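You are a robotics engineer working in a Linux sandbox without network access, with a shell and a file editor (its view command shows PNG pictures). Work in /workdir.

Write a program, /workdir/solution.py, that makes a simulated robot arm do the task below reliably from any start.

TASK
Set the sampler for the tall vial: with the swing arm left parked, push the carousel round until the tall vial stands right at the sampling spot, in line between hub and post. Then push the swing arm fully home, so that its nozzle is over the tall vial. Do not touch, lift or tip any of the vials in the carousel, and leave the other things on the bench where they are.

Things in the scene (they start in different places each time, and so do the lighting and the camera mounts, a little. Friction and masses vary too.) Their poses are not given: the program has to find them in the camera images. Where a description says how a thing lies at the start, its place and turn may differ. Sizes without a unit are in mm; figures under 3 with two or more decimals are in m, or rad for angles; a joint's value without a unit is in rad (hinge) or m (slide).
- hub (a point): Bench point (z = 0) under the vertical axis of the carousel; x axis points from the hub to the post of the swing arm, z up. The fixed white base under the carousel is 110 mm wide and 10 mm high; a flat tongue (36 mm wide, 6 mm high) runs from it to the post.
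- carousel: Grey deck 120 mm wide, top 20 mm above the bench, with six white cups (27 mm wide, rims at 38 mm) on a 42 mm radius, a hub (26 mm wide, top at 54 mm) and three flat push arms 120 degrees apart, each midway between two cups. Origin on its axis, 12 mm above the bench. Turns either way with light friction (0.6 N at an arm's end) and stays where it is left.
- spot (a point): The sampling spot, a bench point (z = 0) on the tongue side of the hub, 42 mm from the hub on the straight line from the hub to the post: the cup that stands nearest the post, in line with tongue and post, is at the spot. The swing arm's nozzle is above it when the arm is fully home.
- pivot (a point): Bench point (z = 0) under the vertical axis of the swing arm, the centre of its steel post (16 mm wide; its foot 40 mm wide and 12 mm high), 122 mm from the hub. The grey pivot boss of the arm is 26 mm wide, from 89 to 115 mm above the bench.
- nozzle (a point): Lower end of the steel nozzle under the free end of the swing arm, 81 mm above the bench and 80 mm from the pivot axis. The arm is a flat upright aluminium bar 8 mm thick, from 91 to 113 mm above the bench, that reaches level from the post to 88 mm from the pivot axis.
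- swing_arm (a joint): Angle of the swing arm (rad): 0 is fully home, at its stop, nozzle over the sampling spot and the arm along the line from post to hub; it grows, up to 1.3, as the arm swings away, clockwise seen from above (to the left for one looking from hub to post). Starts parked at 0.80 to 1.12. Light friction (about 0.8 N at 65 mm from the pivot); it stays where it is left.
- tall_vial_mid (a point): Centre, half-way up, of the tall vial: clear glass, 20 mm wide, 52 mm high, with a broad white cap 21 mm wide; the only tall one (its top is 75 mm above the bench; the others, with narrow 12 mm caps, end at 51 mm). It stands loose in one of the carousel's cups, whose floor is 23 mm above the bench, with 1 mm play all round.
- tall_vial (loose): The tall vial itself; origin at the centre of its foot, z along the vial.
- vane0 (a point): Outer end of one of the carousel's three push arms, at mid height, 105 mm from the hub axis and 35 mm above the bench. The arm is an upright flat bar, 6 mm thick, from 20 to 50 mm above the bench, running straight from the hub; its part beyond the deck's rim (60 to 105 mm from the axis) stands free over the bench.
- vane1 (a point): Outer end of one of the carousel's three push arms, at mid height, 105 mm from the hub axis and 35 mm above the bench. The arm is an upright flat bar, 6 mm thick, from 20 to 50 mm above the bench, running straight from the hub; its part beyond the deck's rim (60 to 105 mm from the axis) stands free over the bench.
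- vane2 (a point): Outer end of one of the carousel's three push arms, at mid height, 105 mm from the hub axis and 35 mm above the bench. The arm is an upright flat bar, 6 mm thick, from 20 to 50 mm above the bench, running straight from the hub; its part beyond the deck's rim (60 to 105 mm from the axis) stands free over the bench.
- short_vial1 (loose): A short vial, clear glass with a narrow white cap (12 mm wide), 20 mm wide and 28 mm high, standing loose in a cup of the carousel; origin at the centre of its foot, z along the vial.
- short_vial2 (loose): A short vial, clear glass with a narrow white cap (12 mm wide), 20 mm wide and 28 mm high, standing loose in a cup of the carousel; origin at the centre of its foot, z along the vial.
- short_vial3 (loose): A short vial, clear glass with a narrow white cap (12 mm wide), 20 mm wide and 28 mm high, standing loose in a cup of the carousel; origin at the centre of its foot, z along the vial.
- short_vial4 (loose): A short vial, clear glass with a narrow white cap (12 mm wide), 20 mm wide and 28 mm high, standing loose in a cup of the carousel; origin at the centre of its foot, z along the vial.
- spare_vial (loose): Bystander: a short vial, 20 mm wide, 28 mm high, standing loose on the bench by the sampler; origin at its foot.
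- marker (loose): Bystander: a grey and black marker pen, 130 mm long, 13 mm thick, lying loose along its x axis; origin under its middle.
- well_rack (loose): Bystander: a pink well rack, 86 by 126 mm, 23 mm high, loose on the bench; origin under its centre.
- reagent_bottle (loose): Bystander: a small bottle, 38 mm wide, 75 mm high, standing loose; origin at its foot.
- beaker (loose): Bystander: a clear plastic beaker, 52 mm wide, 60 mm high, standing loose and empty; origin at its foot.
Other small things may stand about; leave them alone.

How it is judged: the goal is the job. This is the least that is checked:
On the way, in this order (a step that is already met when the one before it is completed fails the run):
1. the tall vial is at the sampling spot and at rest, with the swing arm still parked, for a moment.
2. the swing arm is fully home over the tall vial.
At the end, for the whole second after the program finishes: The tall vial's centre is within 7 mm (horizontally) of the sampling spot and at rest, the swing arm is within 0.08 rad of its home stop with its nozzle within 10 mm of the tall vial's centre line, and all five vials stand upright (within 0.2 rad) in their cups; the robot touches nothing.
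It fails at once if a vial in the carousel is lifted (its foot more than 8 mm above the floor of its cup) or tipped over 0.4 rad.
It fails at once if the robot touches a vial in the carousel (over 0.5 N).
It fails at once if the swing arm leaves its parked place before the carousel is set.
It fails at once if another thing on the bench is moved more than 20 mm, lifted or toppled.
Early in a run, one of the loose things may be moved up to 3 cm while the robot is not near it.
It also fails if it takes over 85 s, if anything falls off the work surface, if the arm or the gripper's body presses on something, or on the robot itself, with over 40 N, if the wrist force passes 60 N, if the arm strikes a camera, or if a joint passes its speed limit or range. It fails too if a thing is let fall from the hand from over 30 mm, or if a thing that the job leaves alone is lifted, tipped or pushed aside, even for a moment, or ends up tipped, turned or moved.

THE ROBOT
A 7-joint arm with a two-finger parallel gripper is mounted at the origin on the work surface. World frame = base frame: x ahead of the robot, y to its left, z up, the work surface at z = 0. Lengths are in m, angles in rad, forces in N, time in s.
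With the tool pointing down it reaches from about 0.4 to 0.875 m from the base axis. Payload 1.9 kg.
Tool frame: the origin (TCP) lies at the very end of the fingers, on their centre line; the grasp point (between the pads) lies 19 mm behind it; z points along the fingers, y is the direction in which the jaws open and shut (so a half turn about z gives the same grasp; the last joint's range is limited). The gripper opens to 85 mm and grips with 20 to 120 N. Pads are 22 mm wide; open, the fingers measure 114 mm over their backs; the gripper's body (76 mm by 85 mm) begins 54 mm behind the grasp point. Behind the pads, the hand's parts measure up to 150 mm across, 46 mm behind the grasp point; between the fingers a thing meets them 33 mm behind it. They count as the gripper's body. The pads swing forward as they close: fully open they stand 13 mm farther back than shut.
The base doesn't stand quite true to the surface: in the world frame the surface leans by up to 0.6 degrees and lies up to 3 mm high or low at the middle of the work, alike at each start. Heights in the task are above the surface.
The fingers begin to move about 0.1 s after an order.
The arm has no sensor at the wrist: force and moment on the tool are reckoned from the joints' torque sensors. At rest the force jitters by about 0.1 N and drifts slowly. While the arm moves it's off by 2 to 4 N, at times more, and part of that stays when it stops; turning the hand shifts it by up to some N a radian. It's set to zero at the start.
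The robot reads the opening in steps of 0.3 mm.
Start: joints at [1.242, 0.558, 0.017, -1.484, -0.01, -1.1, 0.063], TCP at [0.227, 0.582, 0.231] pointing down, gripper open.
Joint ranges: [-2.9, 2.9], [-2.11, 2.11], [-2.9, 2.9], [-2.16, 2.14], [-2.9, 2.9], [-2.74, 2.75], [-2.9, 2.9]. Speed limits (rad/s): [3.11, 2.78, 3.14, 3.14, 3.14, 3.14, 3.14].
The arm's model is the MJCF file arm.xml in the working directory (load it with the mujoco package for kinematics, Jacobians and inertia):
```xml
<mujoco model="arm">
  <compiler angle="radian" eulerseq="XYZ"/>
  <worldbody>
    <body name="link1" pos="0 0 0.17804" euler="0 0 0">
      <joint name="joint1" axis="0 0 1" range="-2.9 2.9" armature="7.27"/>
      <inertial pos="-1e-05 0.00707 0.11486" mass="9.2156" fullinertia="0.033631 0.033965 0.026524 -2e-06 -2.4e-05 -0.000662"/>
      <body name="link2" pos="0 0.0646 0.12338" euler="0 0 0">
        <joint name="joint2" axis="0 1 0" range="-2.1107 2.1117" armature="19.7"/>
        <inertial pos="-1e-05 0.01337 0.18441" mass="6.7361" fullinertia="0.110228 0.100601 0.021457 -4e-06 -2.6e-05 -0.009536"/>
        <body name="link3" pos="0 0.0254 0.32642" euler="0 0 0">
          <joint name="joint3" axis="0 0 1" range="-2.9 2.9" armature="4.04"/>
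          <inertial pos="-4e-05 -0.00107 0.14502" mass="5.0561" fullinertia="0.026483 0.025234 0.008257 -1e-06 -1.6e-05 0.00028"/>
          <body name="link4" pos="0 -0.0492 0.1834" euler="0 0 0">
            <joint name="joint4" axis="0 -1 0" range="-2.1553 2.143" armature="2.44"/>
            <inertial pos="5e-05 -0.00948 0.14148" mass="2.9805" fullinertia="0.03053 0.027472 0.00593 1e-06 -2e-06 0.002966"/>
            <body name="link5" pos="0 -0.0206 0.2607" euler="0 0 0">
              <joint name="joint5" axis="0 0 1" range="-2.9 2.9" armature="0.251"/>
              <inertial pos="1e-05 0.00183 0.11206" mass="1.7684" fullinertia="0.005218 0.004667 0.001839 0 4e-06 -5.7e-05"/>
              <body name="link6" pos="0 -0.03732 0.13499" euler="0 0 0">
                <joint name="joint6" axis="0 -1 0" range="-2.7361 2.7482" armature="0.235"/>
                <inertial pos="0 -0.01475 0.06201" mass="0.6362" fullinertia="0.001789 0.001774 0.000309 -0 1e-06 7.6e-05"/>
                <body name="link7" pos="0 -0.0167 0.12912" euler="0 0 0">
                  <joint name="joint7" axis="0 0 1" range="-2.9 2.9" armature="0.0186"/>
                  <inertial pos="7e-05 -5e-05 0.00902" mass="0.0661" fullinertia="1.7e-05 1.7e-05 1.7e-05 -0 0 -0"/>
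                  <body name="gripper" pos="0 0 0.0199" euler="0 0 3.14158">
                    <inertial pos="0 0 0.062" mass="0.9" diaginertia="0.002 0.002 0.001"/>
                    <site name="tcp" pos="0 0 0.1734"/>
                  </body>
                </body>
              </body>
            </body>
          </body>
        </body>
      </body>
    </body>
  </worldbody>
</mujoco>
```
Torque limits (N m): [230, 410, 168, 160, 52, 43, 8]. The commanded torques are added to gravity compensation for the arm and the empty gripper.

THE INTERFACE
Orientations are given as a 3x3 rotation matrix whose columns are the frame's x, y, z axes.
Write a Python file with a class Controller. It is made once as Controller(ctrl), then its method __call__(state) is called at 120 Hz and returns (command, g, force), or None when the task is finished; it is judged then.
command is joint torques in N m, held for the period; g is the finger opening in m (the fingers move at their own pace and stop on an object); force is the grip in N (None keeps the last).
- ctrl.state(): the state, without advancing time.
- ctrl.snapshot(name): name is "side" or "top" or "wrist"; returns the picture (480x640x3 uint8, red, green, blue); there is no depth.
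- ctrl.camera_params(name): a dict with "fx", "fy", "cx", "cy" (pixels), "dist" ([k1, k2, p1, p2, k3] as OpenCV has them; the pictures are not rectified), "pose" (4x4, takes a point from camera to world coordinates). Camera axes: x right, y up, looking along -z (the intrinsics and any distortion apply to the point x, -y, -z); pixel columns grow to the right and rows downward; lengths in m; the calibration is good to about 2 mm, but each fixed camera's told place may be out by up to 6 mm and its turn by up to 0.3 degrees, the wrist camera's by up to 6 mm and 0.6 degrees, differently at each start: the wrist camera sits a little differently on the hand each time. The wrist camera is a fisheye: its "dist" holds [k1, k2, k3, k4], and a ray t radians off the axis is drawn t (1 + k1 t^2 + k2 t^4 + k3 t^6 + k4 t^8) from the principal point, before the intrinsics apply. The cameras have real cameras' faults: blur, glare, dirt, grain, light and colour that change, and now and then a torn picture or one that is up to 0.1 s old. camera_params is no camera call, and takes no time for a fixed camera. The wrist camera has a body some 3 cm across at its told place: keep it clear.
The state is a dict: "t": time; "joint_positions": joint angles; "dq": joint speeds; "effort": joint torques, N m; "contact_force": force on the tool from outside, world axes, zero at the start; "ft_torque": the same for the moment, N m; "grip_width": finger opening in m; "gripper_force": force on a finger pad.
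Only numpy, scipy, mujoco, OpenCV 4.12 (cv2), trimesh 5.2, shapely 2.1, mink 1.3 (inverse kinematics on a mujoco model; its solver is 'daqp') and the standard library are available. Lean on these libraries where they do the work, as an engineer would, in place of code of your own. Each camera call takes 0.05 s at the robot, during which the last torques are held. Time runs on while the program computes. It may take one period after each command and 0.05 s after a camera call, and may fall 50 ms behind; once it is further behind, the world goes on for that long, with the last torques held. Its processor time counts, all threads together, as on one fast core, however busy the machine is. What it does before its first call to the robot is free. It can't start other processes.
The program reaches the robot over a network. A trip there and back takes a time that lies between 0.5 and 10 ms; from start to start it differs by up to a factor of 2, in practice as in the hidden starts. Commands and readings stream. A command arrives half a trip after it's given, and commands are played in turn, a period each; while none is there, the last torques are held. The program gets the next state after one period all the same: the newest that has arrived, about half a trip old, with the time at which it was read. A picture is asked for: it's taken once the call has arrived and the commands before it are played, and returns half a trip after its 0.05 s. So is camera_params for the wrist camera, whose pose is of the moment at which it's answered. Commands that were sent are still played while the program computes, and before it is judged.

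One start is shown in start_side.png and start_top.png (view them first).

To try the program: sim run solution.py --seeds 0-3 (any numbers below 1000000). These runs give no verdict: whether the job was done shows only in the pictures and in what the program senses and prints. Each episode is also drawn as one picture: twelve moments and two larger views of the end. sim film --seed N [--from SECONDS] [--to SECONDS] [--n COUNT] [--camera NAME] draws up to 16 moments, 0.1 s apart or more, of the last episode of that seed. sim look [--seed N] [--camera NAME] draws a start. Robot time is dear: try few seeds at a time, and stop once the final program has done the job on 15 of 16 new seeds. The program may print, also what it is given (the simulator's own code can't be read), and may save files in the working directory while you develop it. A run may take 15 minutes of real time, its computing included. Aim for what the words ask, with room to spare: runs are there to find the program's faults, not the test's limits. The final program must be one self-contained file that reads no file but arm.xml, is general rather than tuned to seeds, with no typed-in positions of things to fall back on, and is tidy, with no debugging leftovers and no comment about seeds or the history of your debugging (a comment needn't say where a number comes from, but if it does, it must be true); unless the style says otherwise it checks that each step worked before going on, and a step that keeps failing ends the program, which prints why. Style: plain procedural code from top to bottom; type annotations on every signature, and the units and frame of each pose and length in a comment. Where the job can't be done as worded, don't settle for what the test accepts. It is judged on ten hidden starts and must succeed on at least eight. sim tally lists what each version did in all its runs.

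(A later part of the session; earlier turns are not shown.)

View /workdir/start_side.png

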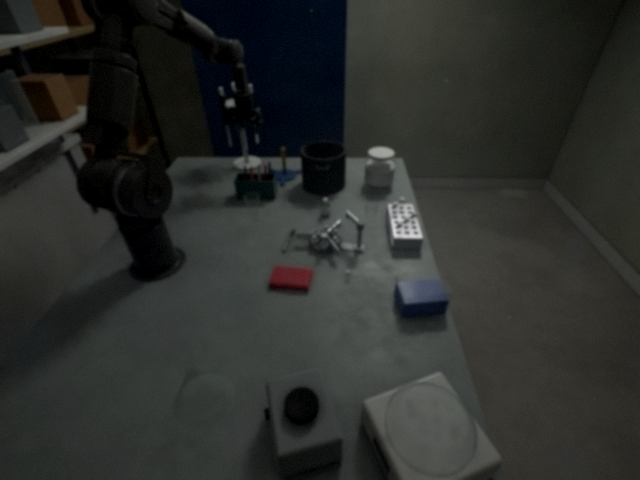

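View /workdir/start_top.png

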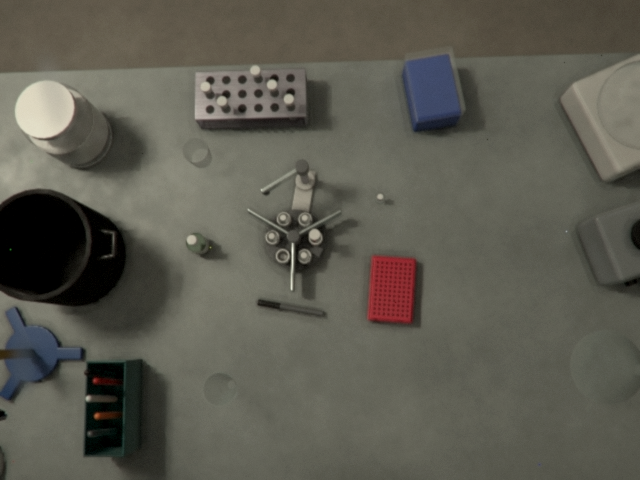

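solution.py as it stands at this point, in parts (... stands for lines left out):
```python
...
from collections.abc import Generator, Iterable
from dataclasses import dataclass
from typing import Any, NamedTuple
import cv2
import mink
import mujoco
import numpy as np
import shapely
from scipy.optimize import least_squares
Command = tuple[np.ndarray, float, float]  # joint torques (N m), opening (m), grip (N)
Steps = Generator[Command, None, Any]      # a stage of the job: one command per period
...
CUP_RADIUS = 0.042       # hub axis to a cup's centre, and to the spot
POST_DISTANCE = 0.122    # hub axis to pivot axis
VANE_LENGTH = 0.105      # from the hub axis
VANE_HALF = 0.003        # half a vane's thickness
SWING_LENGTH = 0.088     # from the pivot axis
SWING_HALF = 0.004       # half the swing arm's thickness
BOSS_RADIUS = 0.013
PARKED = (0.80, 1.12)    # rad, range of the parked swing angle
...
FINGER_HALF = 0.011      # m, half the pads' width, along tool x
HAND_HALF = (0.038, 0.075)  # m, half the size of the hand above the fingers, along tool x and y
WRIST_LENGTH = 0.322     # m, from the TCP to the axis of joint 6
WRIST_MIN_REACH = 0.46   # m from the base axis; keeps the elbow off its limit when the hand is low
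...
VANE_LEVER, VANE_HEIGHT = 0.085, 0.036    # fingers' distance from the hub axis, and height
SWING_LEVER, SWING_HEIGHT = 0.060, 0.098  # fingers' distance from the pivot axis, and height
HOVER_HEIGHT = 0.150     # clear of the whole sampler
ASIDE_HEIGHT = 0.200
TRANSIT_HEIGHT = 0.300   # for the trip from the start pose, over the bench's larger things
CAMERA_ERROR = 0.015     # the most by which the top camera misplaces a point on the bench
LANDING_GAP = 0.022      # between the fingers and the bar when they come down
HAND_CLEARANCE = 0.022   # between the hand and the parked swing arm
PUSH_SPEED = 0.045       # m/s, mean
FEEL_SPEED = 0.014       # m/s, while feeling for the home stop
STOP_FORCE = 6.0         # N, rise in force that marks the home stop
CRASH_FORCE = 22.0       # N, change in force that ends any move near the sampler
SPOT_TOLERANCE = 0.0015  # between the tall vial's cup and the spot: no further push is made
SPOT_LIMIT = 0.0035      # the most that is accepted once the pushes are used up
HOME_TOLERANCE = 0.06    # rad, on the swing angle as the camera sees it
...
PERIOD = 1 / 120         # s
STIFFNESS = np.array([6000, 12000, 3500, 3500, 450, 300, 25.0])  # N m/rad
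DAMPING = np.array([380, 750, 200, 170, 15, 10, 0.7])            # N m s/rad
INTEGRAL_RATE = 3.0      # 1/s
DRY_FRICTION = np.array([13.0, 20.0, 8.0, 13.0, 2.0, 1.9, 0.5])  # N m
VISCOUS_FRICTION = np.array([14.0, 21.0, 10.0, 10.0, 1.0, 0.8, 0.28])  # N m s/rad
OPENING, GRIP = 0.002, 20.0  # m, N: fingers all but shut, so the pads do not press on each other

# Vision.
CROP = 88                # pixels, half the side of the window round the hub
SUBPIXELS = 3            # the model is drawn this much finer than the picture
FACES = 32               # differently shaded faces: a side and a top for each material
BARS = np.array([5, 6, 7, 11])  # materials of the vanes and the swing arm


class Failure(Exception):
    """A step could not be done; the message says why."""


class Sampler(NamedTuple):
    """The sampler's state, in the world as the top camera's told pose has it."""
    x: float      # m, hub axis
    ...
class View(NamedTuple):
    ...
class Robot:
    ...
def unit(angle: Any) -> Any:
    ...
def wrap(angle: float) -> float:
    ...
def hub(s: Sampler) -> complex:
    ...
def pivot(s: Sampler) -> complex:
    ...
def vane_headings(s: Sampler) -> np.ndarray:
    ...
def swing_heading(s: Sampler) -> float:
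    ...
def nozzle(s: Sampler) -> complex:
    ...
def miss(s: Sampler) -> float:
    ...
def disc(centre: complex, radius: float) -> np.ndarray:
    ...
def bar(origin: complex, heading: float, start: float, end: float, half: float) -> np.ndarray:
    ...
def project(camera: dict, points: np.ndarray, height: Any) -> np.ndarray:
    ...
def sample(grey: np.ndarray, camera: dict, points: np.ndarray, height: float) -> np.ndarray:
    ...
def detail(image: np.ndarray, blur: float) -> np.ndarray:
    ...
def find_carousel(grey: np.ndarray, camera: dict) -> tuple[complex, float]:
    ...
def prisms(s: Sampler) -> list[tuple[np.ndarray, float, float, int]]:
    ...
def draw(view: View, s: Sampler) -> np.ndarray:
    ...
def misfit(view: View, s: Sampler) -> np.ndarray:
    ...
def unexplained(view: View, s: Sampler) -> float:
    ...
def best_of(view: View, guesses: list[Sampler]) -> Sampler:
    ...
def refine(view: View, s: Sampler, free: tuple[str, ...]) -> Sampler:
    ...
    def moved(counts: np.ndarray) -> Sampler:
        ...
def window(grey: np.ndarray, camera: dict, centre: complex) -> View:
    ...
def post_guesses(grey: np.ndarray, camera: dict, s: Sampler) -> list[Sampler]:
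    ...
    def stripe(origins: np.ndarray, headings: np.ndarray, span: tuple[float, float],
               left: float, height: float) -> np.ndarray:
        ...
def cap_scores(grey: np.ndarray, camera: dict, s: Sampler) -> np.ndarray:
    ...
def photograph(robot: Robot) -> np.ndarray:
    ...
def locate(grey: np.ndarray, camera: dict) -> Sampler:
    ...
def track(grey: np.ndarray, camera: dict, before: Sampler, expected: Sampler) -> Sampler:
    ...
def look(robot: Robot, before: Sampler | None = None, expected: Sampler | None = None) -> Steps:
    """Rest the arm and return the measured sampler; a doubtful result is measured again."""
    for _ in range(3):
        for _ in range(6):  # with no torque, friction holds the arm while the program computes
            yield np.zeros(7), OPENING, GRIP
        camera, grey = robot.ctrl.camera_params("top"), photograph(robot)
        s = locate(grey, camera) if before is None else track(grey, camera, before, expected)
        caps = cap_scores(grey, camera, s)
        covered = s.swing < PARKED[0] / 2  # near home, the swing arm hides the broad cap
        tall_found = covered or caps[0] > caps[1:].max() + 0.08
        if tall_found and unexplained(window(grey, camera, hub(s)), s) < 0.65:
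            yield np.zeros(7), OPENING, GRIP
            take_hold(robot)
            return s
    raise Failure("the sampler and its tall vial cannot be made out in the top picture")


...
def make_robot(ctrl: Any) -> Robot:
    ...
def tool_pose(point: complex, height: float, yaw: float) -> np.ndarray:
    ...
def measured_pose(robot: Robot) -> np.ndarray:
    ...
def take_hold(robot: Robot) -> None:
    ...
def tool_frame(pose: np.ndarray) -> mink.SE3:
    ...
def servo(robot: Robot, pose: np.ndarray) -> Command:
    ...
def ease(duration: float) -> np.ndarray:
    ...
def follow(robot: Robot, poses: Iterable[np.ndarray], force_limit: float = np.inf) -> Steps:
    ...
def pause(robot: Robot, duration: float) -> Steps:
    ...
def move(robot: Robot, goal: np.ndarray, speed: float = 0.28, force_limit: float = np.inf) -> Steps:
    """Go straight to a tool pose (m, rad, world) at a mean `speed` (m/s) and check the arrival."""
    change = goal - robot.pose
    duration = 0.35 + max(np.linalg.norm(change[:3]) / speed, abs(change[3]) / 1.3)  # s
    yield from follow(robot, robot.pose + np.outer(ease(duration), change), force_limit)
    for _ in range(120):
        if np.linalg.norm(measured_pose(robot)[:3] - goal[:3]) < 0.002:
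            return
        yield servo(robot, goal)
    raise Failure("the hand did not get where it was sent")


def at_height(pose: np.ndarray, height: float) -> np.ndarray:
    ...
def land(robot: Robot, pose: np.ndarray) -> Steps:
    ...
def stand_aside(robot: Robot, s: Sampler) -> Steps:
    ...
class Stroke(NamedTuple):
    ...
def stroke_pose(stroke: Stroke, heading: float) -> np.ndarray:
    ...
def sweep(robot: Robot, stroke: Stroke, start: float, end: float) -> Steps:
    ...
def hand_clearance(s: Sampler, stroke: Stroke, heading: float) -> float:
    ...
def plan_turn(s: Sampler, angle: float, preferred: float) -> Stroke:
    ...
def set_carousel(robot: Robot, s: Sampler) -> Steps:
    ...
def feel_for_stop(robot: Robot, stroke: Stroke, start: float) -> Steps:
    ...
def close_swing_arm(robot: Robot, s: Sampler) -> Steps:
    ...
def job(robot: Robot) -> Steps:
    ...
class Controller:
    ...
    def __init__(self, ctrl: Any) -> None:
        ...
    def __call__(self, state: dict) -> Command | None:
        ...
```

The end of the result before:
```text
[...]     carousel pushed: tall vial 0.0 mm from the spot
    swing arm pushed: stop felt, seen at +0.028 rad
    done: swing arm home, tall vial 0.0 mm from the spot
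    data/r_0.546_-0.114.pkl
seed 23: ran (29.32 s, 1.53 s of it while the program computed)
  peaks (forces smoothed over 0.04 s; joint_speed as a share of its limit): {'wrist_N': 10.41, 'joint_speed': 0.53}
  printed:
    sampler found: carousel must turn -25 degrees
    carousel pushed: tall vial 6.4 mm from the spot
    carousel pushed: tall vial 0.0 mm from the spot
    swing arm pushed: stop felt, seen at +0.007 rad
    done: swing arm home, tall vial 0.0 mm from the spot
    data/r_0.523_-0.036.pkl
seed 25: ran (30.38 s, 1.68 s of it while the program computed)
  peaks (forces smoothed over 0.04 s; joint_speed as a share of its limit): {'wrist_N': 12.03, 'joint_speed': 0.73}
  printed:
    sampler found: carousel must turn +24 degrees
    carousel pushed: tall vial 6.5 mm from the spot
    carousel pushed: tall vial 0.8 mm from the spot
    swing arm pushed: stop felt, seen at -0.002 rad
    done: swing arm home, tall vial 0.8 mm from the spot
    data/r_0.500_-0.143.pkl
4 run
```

```bash
cd /workdir; python an.py 4; sed -n '618,622p' solution.py; wc -l solution.py
```

View /workdir/m.png

```text
data/r_0.523_-0.036.pkl
  t0.0 [ 0.523 -0.036 -0.58  -0.15   1.085] refit [ 0.     0.    -0.001  0.    -0.001] un 0.29 cap 0.42
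  t10.9 [ 0.523 -0.036 -0.58  -0.427  1.084] refit [-0.    -0.     0.002  0.001  0.003] un 0.29 cap 0.44
  t18.1 [ 0.523 -0.036 -0.58  -0.58   1.084] refit [-0.    -0.     0.002  0.001  0.004] un 0.29 cap 0.43
  t27.1 [ 0.523 -0.036 -0.58  -0.58   0.007] refit [-0.     0.     0.003  0.001 -0.   ] un 0.35 cap -0.37
  err low 0.0020 all 0.0048 F [ 4.978 12.282  3.333] q [1.251 0.774 0.017 2.093 0.013 1.266 1.126]
  stop at -2.4 mm past nominal True
data/r_0.485_-0.098.pkl
  t0.0 [ 0.485 -0.098 -0.892 -0.49   0.958] refit [ 0.    -0.     0.    -0.    -0.001] un 0.39 cap 0.39
  t10.6 [ 0.485 -0.098 -0.892 -0.692  0.957] refit [ 0.    -0.     0.     0.    -0.001] un 0.44 cap 0.32
  t17.7 [ 0.485 -0.098 -0.892 -0.873  0.955] refit [ 0.    -0.    -0.002 -0.001 -0.004] un 0.43 cap 0.30
  t26.5 [ 0.485 -0.098 -0.892 -0.878  0.003] refit [ 0.    -0.     0.004 -0.001  0.01 ] un 0.49 cap -0.18
  err low 0.0019 all 0.0049 F [6.653 9.893 3.139] q [1.251 0.715 0.017 2.095 0.021 1.359 0.878]
  stop at -4.4 mm past nominal True
data/r_0.546_-0.114.pkl
  t0.0 [ 0.546 -0.114 -0.662  5.274  0.853] refit [ 0.     0.    -0.     0.001 -0.   ] un 0.33 cap 0.43
  t10.8 [ 0.546 -0.114 -0.662  5.566  0.851] refit [-0.    -0.     0.004  0.    -0.001] un 0.36 cap 0.39
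  t17.9 [ 0.546 -0.114 -0.662  5.621  0.852] refit [ 0.    -0.     0.002 -0.001 -0.001] un 0.39 cap 0.39
  t26.6 [ 0.546 -0.114 -0.662  5.62   0.028] refit [-0.    -0.     0.008  0.    -0.004] un 0.43 cap -0.10
  err low 0.0020 all 0.0049 F [ 7.713 12.209  3.894] q [1.251 0.807 0.017 2.058 0.013 1.263 1.536]
  stop at -3.2 mm past nominal True
data/r_0.500_-0.143.pkl
  t0.0 [ 0.5   -0.143  0.044  5.907  0.848] refit [-0.    -0.     0.     0.001  0.001] un 0.38 cap 0.43
  t11.6 [ 0.5   -0.143  0.044  6.174  0.849] refit [ 0.    -0.     0.    -0.    -0.001] un 0.38 cap 0.45
  t19.5 [ 0.5   -0.143  0.044  6.309  0.848] refit [ 0. -0.  0.  0.  0.] un 0.39 cap 0.44
  t28.2 [ 0.5   -0.143  0.044  6.309 -0.002] refit [ 0.    -0.    -0.002  0.     0.003] un 0.42 cap -0.32
  err low 0.0022 all 0.0049 F [ 3.427 15.011  3.941] q [1.251 0.699 0.017 2.094 0.02  1.348 1.817]
  stop at 2.4 mm past nominal True

        s = yield from look(robot, s, s._replace(swing=0.0))
        print(f"swing arm pushed: stop {'felt' if resisted else 'not felt'}, seen at {s.swing:+.3f} rad")
        if resisted and abs(s.swing) < HOME_TOLERANCE:
            return s
660 solution.py
```

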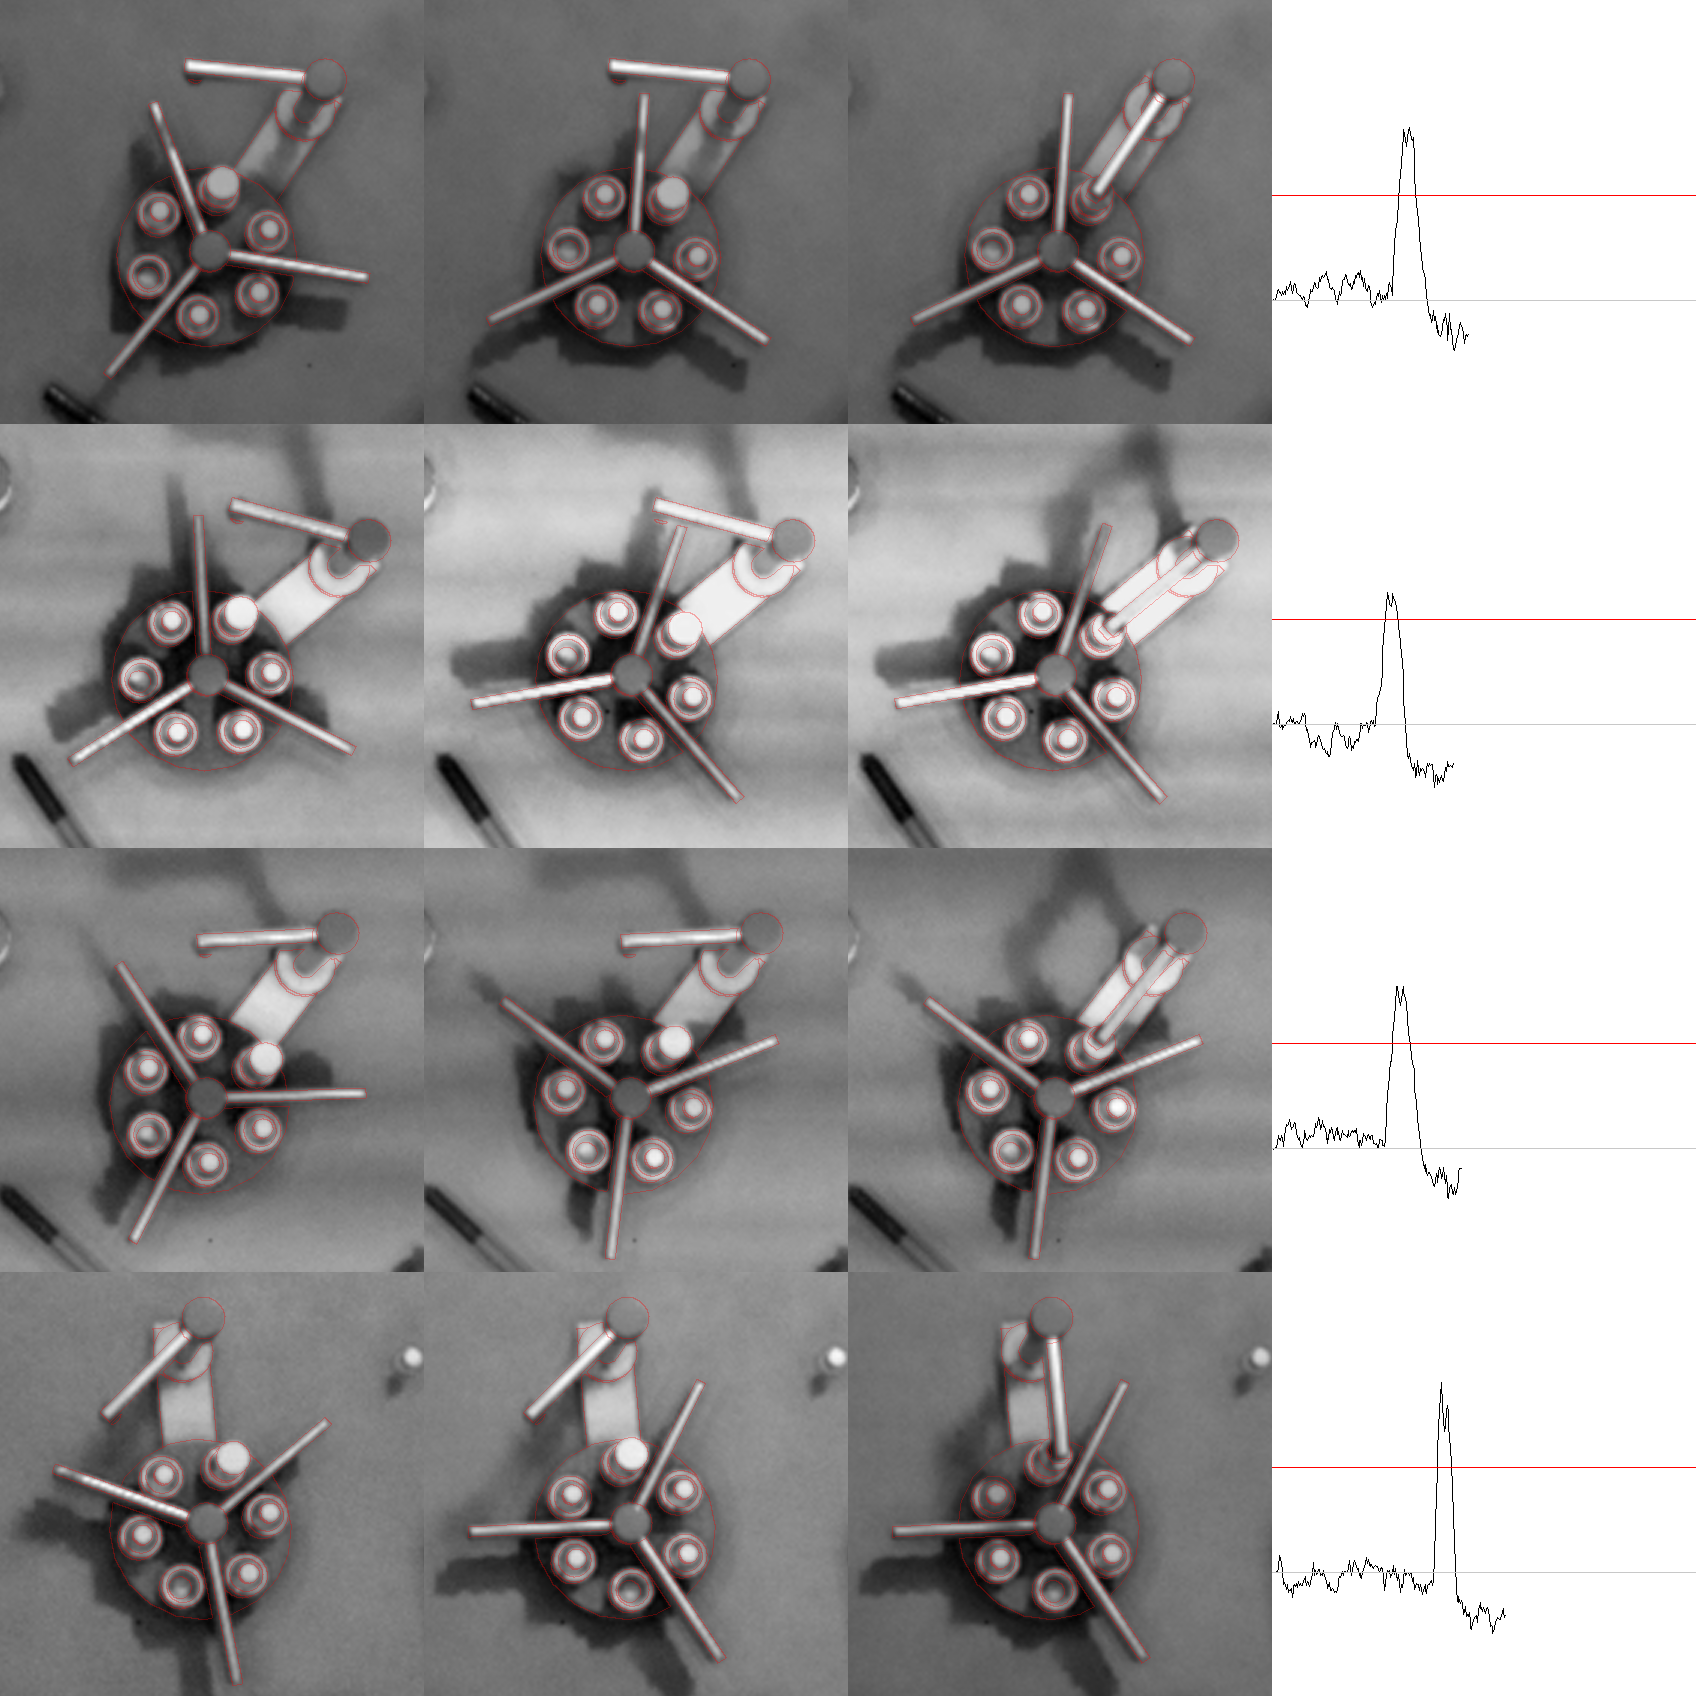

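```bash
cd /workdir; python - <<'E'
s=open('solution.py').read()
s=s.replace('''        print(f"swing arm pushed: stop {'felt' if resisted else 'not felt'}, seen at {s.swing:+.3f} rad")''','''        felt = "felt" if resisted else "not felt"
        print(f"swing arm pushed: stop {felt}, arm seen at {s.swing:+.3f} rad")''')
s=s.replace("s) < 0.65:","s) < MAX_UNEXPLAINED:").replace("caps[1:].max() + 0.08","caps[1:].max() + CAP_MARGIN")
s=s.replace("# materials of the vanes and the swing arm\n","# materials of the vanes and the swing arm\nMAX_UNEXPLAINED = 0.7    # share of the window's detail; a worse fit is not trusted\nCAP_MARGIN = 0.08        # by which the tall vial's cap score must lead the other cups'\n")
open('solution.py','w').write(s)
E
cat solution.py | sed -n '1,125p;495,670p'
```

```bash
cd /workdir; sim run solution.py --seeds 1000-1007 2>&1
```

```text
"""Set the sampler: turn the tall vial to the sampling spot, then push the swing arm home.

The sampler is measured by fitting a drawn model of it to the top camera's picture while the
robot stands aside. The shut fingers do the pushing, and each push is followed by a new look.

Units are m, rad, s and N. "World" is the robot's base frame. A horizontal point is a complex
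number x + iy, and angles count anticlockwise seen from above (the swing angle clockwise).
A "tool pose" is the array [x, y, z, yaw]: the TCP in the world (m) and the world heading of
the tool's x axis (rad), fingers pointing down.
"""
from collections.abc import Generator, Iterable
from dataclasses import dataclass
from typing import Any, NamedTuple

import cv2
import mink
import mujoco
import numpy as np
import shapely
from scipy.optimize import least_squares

Command = tuple[np.ndarray, float, float]  # joint torques (N m), opening (m), grip (N)
Steps = Generator[Command, None, Any]      # a stage of the job: one command per period

# Sampler: horizontal lengths in m.
CUP_RADIUS = 0.042       # hub axis to a cup's centre, and to the spot
POST_DISTANCE = 0.122    # hub axis to pivot axis
VANE_LENGTH = 0.105      # from the hub axis
VANE_HALF = 0.003        # half a vane's thickness
SWING_LENGTH = 0.088     # from the pivot axis
SWING_HALF = 0.004       # half the swing arm's thickness
BOSS_RADIUS = 0.013
PARKED = (0.80, 1.12)    # rad, range of the parked swing angle

# Hand, fingers shut. The tool's x axis lies along the push, its y axis along the pushed bar.
FINGER_HALF = 0.011      # m, half the pads' width, along tool x
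HAND_HALF = (0.038, 0.075)  # m, half the size of the hand above the fingers, along tool x and y
WRIST_LENGTH = 0.322     # m, from the TCP to the axis of joint 6
WRIST_MIN_REACH = 0.46   # m from the base axis; keeps the elbow off its limit when the hand is low

# Pushing: lengths in m, heights of the TCP in the world.
VANE_LEVER, VANE_HEIGHT = 0.085, 0.036    # fingers' distance from the hub axis, and height
SWING_LEVER, SWING_HEIGHT = 0.060, 0.098  # fingers' distance from the pivot axis, and height
HOVER_HEIGHT = 0.150     # clear of the whole sampler
ASIDE_HEIGHT = 0.200
TRANSIT_HEIGHT = 0.300   # for the trip from the start pose, over the bench's larger things
CAMERA_ERROR = 0.015     # the most by which the top camera misplaces a point on the bench
LANDING_GAP = 0.022      # between the fingers and the bar when they come down
HAND_CLEARANCE = 0.022   # between the hand and the parked swing arm
PUSH_SPEED = 0.045       # m/s, mean
FEEL_SPEED = 0.014       # m/s, while feeling for the home stop
STOP_FORCE = 6.0         # N, rise in force that marks the home stop
CRASH_FORCE = 22.0       # N, change in force that ends any move near the sampler
SPOT_TOLERANCE = 0.0015  # between the tall vial's cup and the spot: no further push is made
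SPOT_LIMIT = 0.0035      # the most that is accepted once the pushes are used up
HOME_TOLERANCE = 0.06    # rad, on the swing angle as the camera sees it

# Joint servo.
PERIOD = 1 / 120         # s
STIFFNESS = np.array([6000, 12000, 3500, 3500, 450, 300, 25.0])  # N m/rad
DAMPING = np.array([380, 750, 200, 170, 15, 10, 0.7])            # N m s/rad
INTEGRAL_RATE = 3.0      # 1/s
DRY_FRICTION = np.array([13.0, 20.0, 8.0, 13.0, 2.0, 1.9, 0.5])  # N m
VISCOUS_FRICTION = np.array([14.0, 21.0, 10.0, 10.0, 1.0, 0.8, 0.28])  # N m s/rad
OPENING, GRIP = 0.002, 20.0  # m, N: fingers all but shut, so the pads do not press on each other

# Vision.
CROP = 88                # pixels, half the side of the window round the hub
SUBPIXELS = 3            # the model is drawn this much finer than the picture
FACES = 32               # differently shaded faces: a side and a top for each material
BARS = np.array([5, 6, 7, 11])  # materials of the vanes and the swing arm
MAX_UNEXPLAINED = 0.7    # share of the window's detail; a worse fit is not trusted
CAP_MARGIN = 0.08        # by which the tall vial's cap score must lead the other cups'


class Failure(Exception):
    """A step could not be done; the message says why."""


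class Sampler(NamedTuple):
    """The sampler's state, in the world as the top camera's told pose has it."""
    x: float      # m, hub axis
    y: float      # m, hub axis
    yaw: float    # rad, heading from hub to post
    turn: float   # rad, heading from the hub to the tall vial's cup
    swing: float  # rad, swing arm's angle from home
    hand: int     # +1 or -1: the nearest vane's heading is turn + hand * 30 degrees
    empty: int    # 1..5: the empty cup, counted anticlockwise from the tall vial's


class View(NamedTuple):
    """A square window of the top picture."""
    camera: dict
    corner: np.ndarray  # pixels, column and row of the window's first pixel
    detail: np.ndarray  # grey values with the slow changes of light taken out


@dataclass
class Robot:
    """The link to the robot, its model and the servo's memory."""
    ctrl: Any
    model: mujoco.MjModel
    data: mujoco.MjData
    reference: mink.Configuration  # joint angles that the servo follows, rad
    reach: mink.FrameTask
    posture: mink.PostureTask
    state: dict                    # newest readings
    pose: np.ndarray               # last tool pose ordered (m, rad, world)
    speed: np.ndarray              # of the reference, rad/s
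    integral: np.ndarray           # N m
    force: np.ndarray              # on the tool, smoothed (N, world)


# ---------------------------------------------------------------- geometry

def unit(angle: Any) -> Any:
    """Horizontal unit vector(s) with the given heading(s) (rad)."""
    return np.exp(1j * angle)


def wrap(angle: float) -> float:
    """The same angle (rad) within -pi..pi."""
    return float(np.angle(unit(angle)))


# ---------------------------------------------------------------- pushing

class Stroke(NamedTuple):
    """A push of the fingers against an upright bar that turns about a vertical axis."""
    axis: complex  # m, world
    lever: float   # m, from the axis along the bar to the fingers
    offset: float  # m, from the bar's mid-plane to the TCP, positive on its anticlockwise side
    height: float  # m, world, of the TCP
    start: float   # rad, world heading that the bar would have if the fingers landed against it
    end: float     # rad, world heading at which the bar is left


def stroke_pose(stroke: Stroke, heading: float) -> np.ndarray:
    """Tool pose (m, rad, world) that touches the bar when this has the given heading (rad)."""
    point = stroke.axis + complex(stroke.lever, stroke.offset) * unit(heading)
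    # The hand pushes with either side; the one that suits the last joint is used.
    middle = (stroke.start + stroke.end) / 2 + np.pi / 2 - np.angle(stroke.axis)
    return tool_pose(point, stroke.height, heading + np.pi / 2 - np.pi * np.round(middle / np.pi))


def sweep(robot: Robot, stroke: Stroke, start: float, end: float) -> Steps:
    """Carry the fingers round the stroke's axis between two headings of the bar (rad, world)."""
    headings = start + (end - start) * ease(0.4 + abs(end - start) * stroke.lever / PUSH_SPEED)
    yield from follow(robot, (stroke_pose(stroke, h) for h in headings), CRASH_FORCE)


def hand_clearance(s: Sampler, stroke: Stroke, heading: float) -> float:
    """Horizontal gap (m) between the hand, at a heading (rad) of a stroke, and the swing arm."""
    x, y, _, yaw = stroke_pose(stroke, heading)
    hand = bar(complex(x, y), yaw, -HAND_HALF[0], HAND_HALF[0], HAND_HALF[1])
    arm = bar(pivot(s), swing_heading(s), 0.0, SWING_LENGTH, SWING_HALF)
    boss = disc(pivot(s), BOSS_RADIUS)
    shapes = [shapely.Polygon(np.c_[c.real, c.imag]) for c in (hand, arm, boss)]
    return float(shapely.distance(shapes[0], shapes[1:]).min())


def plan_turn(s: Sampler, angle: float, preferred: float) -> Stroke:
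    """The stroke on a vane that turns the carousel most of `angle` (rad), clear of the swing arm.

    Of vanes that do equally well, the one nearest the `preferred` heading (rad, world) is taken.
    """
    sense = np.sign(angle)
    strokes, merits = [], []
    for heading in vane_headings(s):
        stroke = Stroke(hub(s), VANE_LEVER, -sense * (VANE_HALF + FINGER_HALF), VANE_HEIGHT,
                        heading - sense * LANDING_GAP / VANE_LEVER,
                        heading + np.clip(angle, -1.8, 1.8))
        headings = np.linspace(stroke.start, stroke.end, 30)
        gaps = np.minimum.accumulate([hand_clearance(s, stroke, h) for h in headings])
        free = int((gaps >= HAND_CLEARANCE).sum())
        if free and sense * (headings[free - 1] - heading) > 0:
            end = headings[free - 1]
            strokes.append(stroke._replace(end=end))
            merits.append(abs(end - heading) - 0.001 * abs(wrap(heading - preferred)))
    if not strokes:
        raise Failure("no vane can be pushed without the hand meeting the swing arm")
    return strokes[int(np.argmax(merits))]


def set_carousel(robot: Robot, s: Sampler) -> Steps:
    """Turn the tall vial to the spot; returns the sampler as last seen.

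    The first push stops short. Where it leaves the vane, set against where the fingers were,
    tells how the camera misplaces things, and the next push allows for that.
    """
    shift = 0j  # m, world: true place of a point less the place that the camera gives
    parked = s.swing
    vane = s.yaw + np.pi  # rad, world heading of the vane in use; first the one opposite the post
    for attempt in range(4):
        if miss(s) < SPOT_TOLERANCE:
            return s
        error = wrap(s.yaw - s.turn)  # rad
        short = min(0.12, abs(error) / 2) if attempt == 0 else 0.0  # rad
        angle = error - np.sign(error) * short
        stroke = plan_turn(s, angle, vane)._replace(axis=hub(s) + shift)
        vane = stroke.start + np.sign(angle) * LANDING_GAP / VANE_LEVER

        yield from land(robot, stroke_pose(stroke, stroke.start))
        yield from sweep(robot, stroke, stroke.start, stroke.end)
        yield from pause(robot, 0.2)
        fingers = complex(*measured_pose(robot)[:2])  # m, world
        yield from sweep(robot, stroke, stroke.end, stroke.end - np.sign(angle) * 0.10)
        yield from stand_aside(robot, s)

        before = s
        s = yield from look(robot, before, before._replace(turn=before.turn + stroke.end - vane))
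        if abs(s.swing - parked) > 0.15:
            raise Failure("the swing arm left its parked place")
        vane += s.turn - before.turn
        normal = 1j * unit(vane)
        shift += normal * (((fingers - stroke.axis) / normal).real - stroke.offset)
        if abs(shift) > 2 * CAMERA_ERROR:
            raise Failure("the carousel does not follow the fingers")
        print(f"carousel pushed: tall vial {1000 * miss(s):.1f} mm from the spot")
    if miss(s) > SPOT_LIMIT:
        raise Failure("the tall vial could not be brought to the spot")
    return s


def feel_for_stop(robot: Robot, stroke: Stroke, start: float) -> Steps:
    """Creep on from a heading (rad, world) until the bar resists; returns (heading, resisted)."""
    heading, loads = start, []
    while heading < stroke.end:
        heading += min(1.0, (len(loads) + 1) / 20) * FEEL_SPEED / stroke.lever * PERIOD
        yield servo(robot, stroke_pose(stroke, heading))
        loads.append(-(complex(*robot.force[:2]) / (1j * unit(heading))).real)  # N, resisting
        if loads[-1] - np.median(loads[-90:]) > STOP_FORCE:
            return heading, True
    return heading, False


def close_swing_arm(robot: Robot, s: Sampler) -> Steps:
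    """Push the swing arm against its home stop; returns the sampler as last seen."""
    home = s.yaw + np.pi  # rad, world heading of the arm at its stop
    early = home - (CAMERA_ERROR + 0.003) / SWING_LEVER  # rad, world: the fingers meet the stop
    late = home + (CAMERA_ERROR + 0.012) / SWING_LEVER   # somewhere between these two headings
    for _ in range(2):
        stroke = Stroke(pivot(s), SWING_LEVER, -(SWING_HALF + FINGER_HALF), SWING_HEIGHT,
                        swing_heading(s) - LANDING_GAP / SWING_LEVER, late)
        near = max(stroke.start, early)
        yield from land(robot, stroke_pose(stroke, stroke.start))
        yield from sweep(robot, stroke, stroke.start, near)
        heading, resisted = yield from feel_for_stop(robot, stroke, near)
        yield from sweep(robot, stroke, heading, heading - 0.20)
        yield from stand_aside(robot, s)

        s = yield from look(robot, s, s._replace(swing=0.0))
        felt = "felt" if resisted else "not felt"
        print(f"swing arm pushed: stop {felt}, arm seen at {s.swing:+.3f} rad")
        if resisted and abs(s.swing) < HOME_TOLERANCE:
            return s
    raise Failure("the swing arm could not be brought home")


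# ---------------------------------------------------------------- the job

def job(robot: Robot) -> Steps:
    """Find the sampler, set the carousel, close the swing arm, and check the result."""
    try:
        s = yield from look(robot)
        print(f"sampler found: carousel must turn {np.degrees(wrap(s.yaw - s.turn)):+.0f} degrees")
        yield from move(robot, at_height(robot.pose, TRANSIT_HEIGHT))
        approach = hub(s) * (1 - VANE_LEVER / abs(hub(s)))  # m, world
        yield from move(robot, tool_pose(approach, TRANSIT_HEIGHT, np.angle(approach)), 0.35)
        s = yield from set_carousel(robot, s)
        s = yield from close_swing_arm(robot, s)
        if miss(s) > SPOT_LIMIT:
            raise Failure("the tall vial is no longer at the spot")
        print(f"done: swing arm home, tall vial {1000 * miss(s):.1f} mm from the spot")
    except Failure as reason:
        print(f"stopped: {reason}")
        take_hold(robot)
        rise = max(0.0, HOVER_HEIGHT - robot.pose[2])  # m
        yield from follow(robot, robot.pose + np.outer(ease(1.5), [0, 0, rise, 0]))
    yield from pause(robot, 0.2)
    yield np.zeros(7), OPENING, GRIP


class Controller:
    """Runs the job, one command per call."""

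    def __init__(self, ctrl: Any) -> None:
        cv2.setNumThreads(1)
        self.robot = make_robot(ctrl)
        self.steps = job(self.robot)

    def __call__(self, state: dict) -> Command | None:
        self.robot.state = state
        return next(self.steps, None)
```

```text
seed 1000: ran (30.22 s, 1.8 s of it while the program computed)
  peaks (forces smoothed over 0.04 s; joint_speed as a share of its limit): {'wrist_N': 11.36, 'joint_speed': 0.77}
  printed:
    sampler found: carousel must turn +25 degrees
    carousel pushed: tall vial 6.1 mm from the spot
    carousel pushed: tall vial 0.0 mm from the spot
    swing arm pushed: stop felt, arm seen at -0.010 rad
    done: swing arm home, tall vial 0.0 mm from the spot
seed 1001: ran (32.3 s, 1.47 s of it while the program computed)
  peaks (forces smoothed over 0.04 s; joint_speed as a share of its limit): {'wrist_N': 9.4, 'joint_speed': 0.82}
  printed:
    sampler found: carousel must turn +98 degrees
    carousel pushed: tall vial 6.0 mm from the spot
    carousel pushed: tall vial 0.5 mm from the spot
    swing arm pushed: stop felt, arm seen at +0.004 rad
    done: swing arm home, tall vial 0.5 mm from the spot
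seed 1002: ran (29.87 s, 1.14 s of it while the program computed)
  peaks (forces smoothed over 0.04 s; joint_speed as a share of its limit): {'wrist_N': 10.26, 'joint_speed': 0.55}
  printed:
    sampler found: carousel must turn -22 degrees
    carousel pushed: tall vial 4.8 mm from the spot
    carousel pushed: tall vial 0.4 mm from the spot
    swing arm pushed: stop felt, arm seen at +0.041 rad
    done: swing arm home, tall vial 0.4 mm from the spot
seed 1003: ran (32.66 s, 1.93 s of it while the program computed)
  peaks (forces smoothed over 0.04 s; joint_speed as a share of its limit): {'wrist_N': 10.88, 'joint_speed': 0.62}
  printed:
    sampler found: carousel must turn -92 degrees
    carousel pushed: tall vial 3.7 mm from the spot
    carousel pushed: tall vial 0.3 mm from the spot
    swing arm pushed: stop felt, arm seen at -0.002 rad
    done: swing arm home, tall vial 0.3 mm from the spot
seed 1004: ran (33.3 s, 1.57 s of it while the program computed)
  peaks (forces smoothed over 0.04 s; joint_speed as a share of its limit): {'wrist_N': 9.84, 'joint_speed': 0.63}
  printed:
    sampler found: carousel must turn -91 degrees
    carousel pushed: tall vial 7.9 mm from the spot
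    carousel pushed: tall vial 0.4 mm from the spot
    swing arm pushed: stop felt, arm seen at +0.009 rad
    done: swing arm home, tall vial 0.5 mm from the spot
seed 1005: ran (30.46 s, 1.68 s of it while the program computed)
  peaks (forces smoothed over 0.04 s; joint_speed as a share of its limit): {'wrist_N': 9.61, 'joint_speed': 0.6}
  printed:
    sampler found: carousel must turn +30 degrees
    carousel pushed: tall vial 5.5 mm from the spot
    carousel pushed: tall vial 0.4 mm from the spot
    swing arm pushed: stop felt, arm seen at -0.006 rad
    done: swing arm home, tall vial 0.4 mm from the spot
seed 1006: ran (31.33 s, 1.41 s of it while the program computed)
  peaks (forces smoothed over 0.04 s; joint_speed as a share of its limit): {'wrist_N': 11.02, 'joint_speed': 0.78}
  printed:
    sampler found: carousel must turn +32 degrees
    carousel pushed: tall vial 5.0 mm from the spot
    carousel pushed: tall vial 0.4 mm from the spot
    swing arm pushed: stop felt, arm seen at +0.009 rad
    done: swing arm home, tall vial 0.4 mm from the spot
seed 1007: ran (32.12 s, 1.55 s of it while the program computed)
  peaks (forces smoothed over 0.04 s; joint_speed as a share of its limit): {'wrist_N': 8.4, 'joint_speed': 0.48}
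  printed:
    sampler found: carousel must turn -84 degrees
    carousel pushed: tall vial 5.4 mm from the spot
    carousel pushed: tall vial 0.2 mm from the spot
    swing arm pushed: stop felt, arm seen at -0.003 rad
    done: swing arm home, tall vial 0.1 mm from the spot
seed 1000 drawn, picture: /workdir/pics/film_17_1000.png
seed 1001 drawn, picture: /workdir/pics/film_17_1001.png
seed 1002 drawn, picture: /workdir/pics/film_17_1002.png
seed 1003 drawn, picture: /workdir/pics/film_17_1003.png
seed 1004 drawn, picture: /workdir/pics/film_17_1004.png
seed 1005 drawn, picture: /workdir/pics/film_17_1005.png
seed 1006 drawn, picture: /workdir/pics/film_17_1006.png
seed 1007 drawn, picture: /workdir/pics/film_17_1007.png
8 run
```

```bash
cd /workdir; python - <<'E'
s=open('solution.py').read()
s=s.replace("from scipy.optimize import least_squares\n","")
a='''    duration = 0.35 + max(np.linalg.norm(change[:3]) / speed, abs(change[3]) / 1.3)  # s
'''
assert a in s
s=s.replace(a,'''    twist = change[3] - np.angle(complex(*goal[:2]) / complex(*robot.pose[:2]))  # rad, last joint
    duration = 0.35 + max(np.linalg.norm(change[:3]) / speed, abs(twist) / TWIST_SPEED)  # s
''')
s=s.replace("STOP_FORCE = ","TWIST_SPEED = 0.9        # rad/s, mean speed of the last joint while travelling\nSTOP_FORCE = ",1)
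s=s.replace("# the most by which the top camera misplaces a point on the bench","# allowance for the top camera misplacing a point on the bench")
open('solution.py','w').write(s)
E
cat > cmp.py <<'E'
import sys,subprocess,glob,cv2,numpy as np,os
T=[]
for sd in range(int(sys.argv[1]),int(sys.argv[1])+8):
    p=subprocess.run(['sim','look','--seed',str(sd),'--camera','top'],capture_output=True,text=True).stdout.split()[-1]
    a=cv2.resize(cv2.imread(p),(600,450));b=cv2.imread(max(glob.glob(f'pics/film_*_{sd}.png'),key=os.path.getmtime))[-450:,600:]
    T.append(cv2.resize(np.hstack([a[70:390,130:510],b[70:390,130:510]]),None,fx=1.3,fy=1.3,interpolation=cv2.INTER_CUBIC))
cv2.imwrite(sys.argv[2],np.vstack([np.hstack(T[2*r:2*r+2]) for r in range(4)]))
E
python cmp.py 1000 m.png
```

View /workdir/m.png

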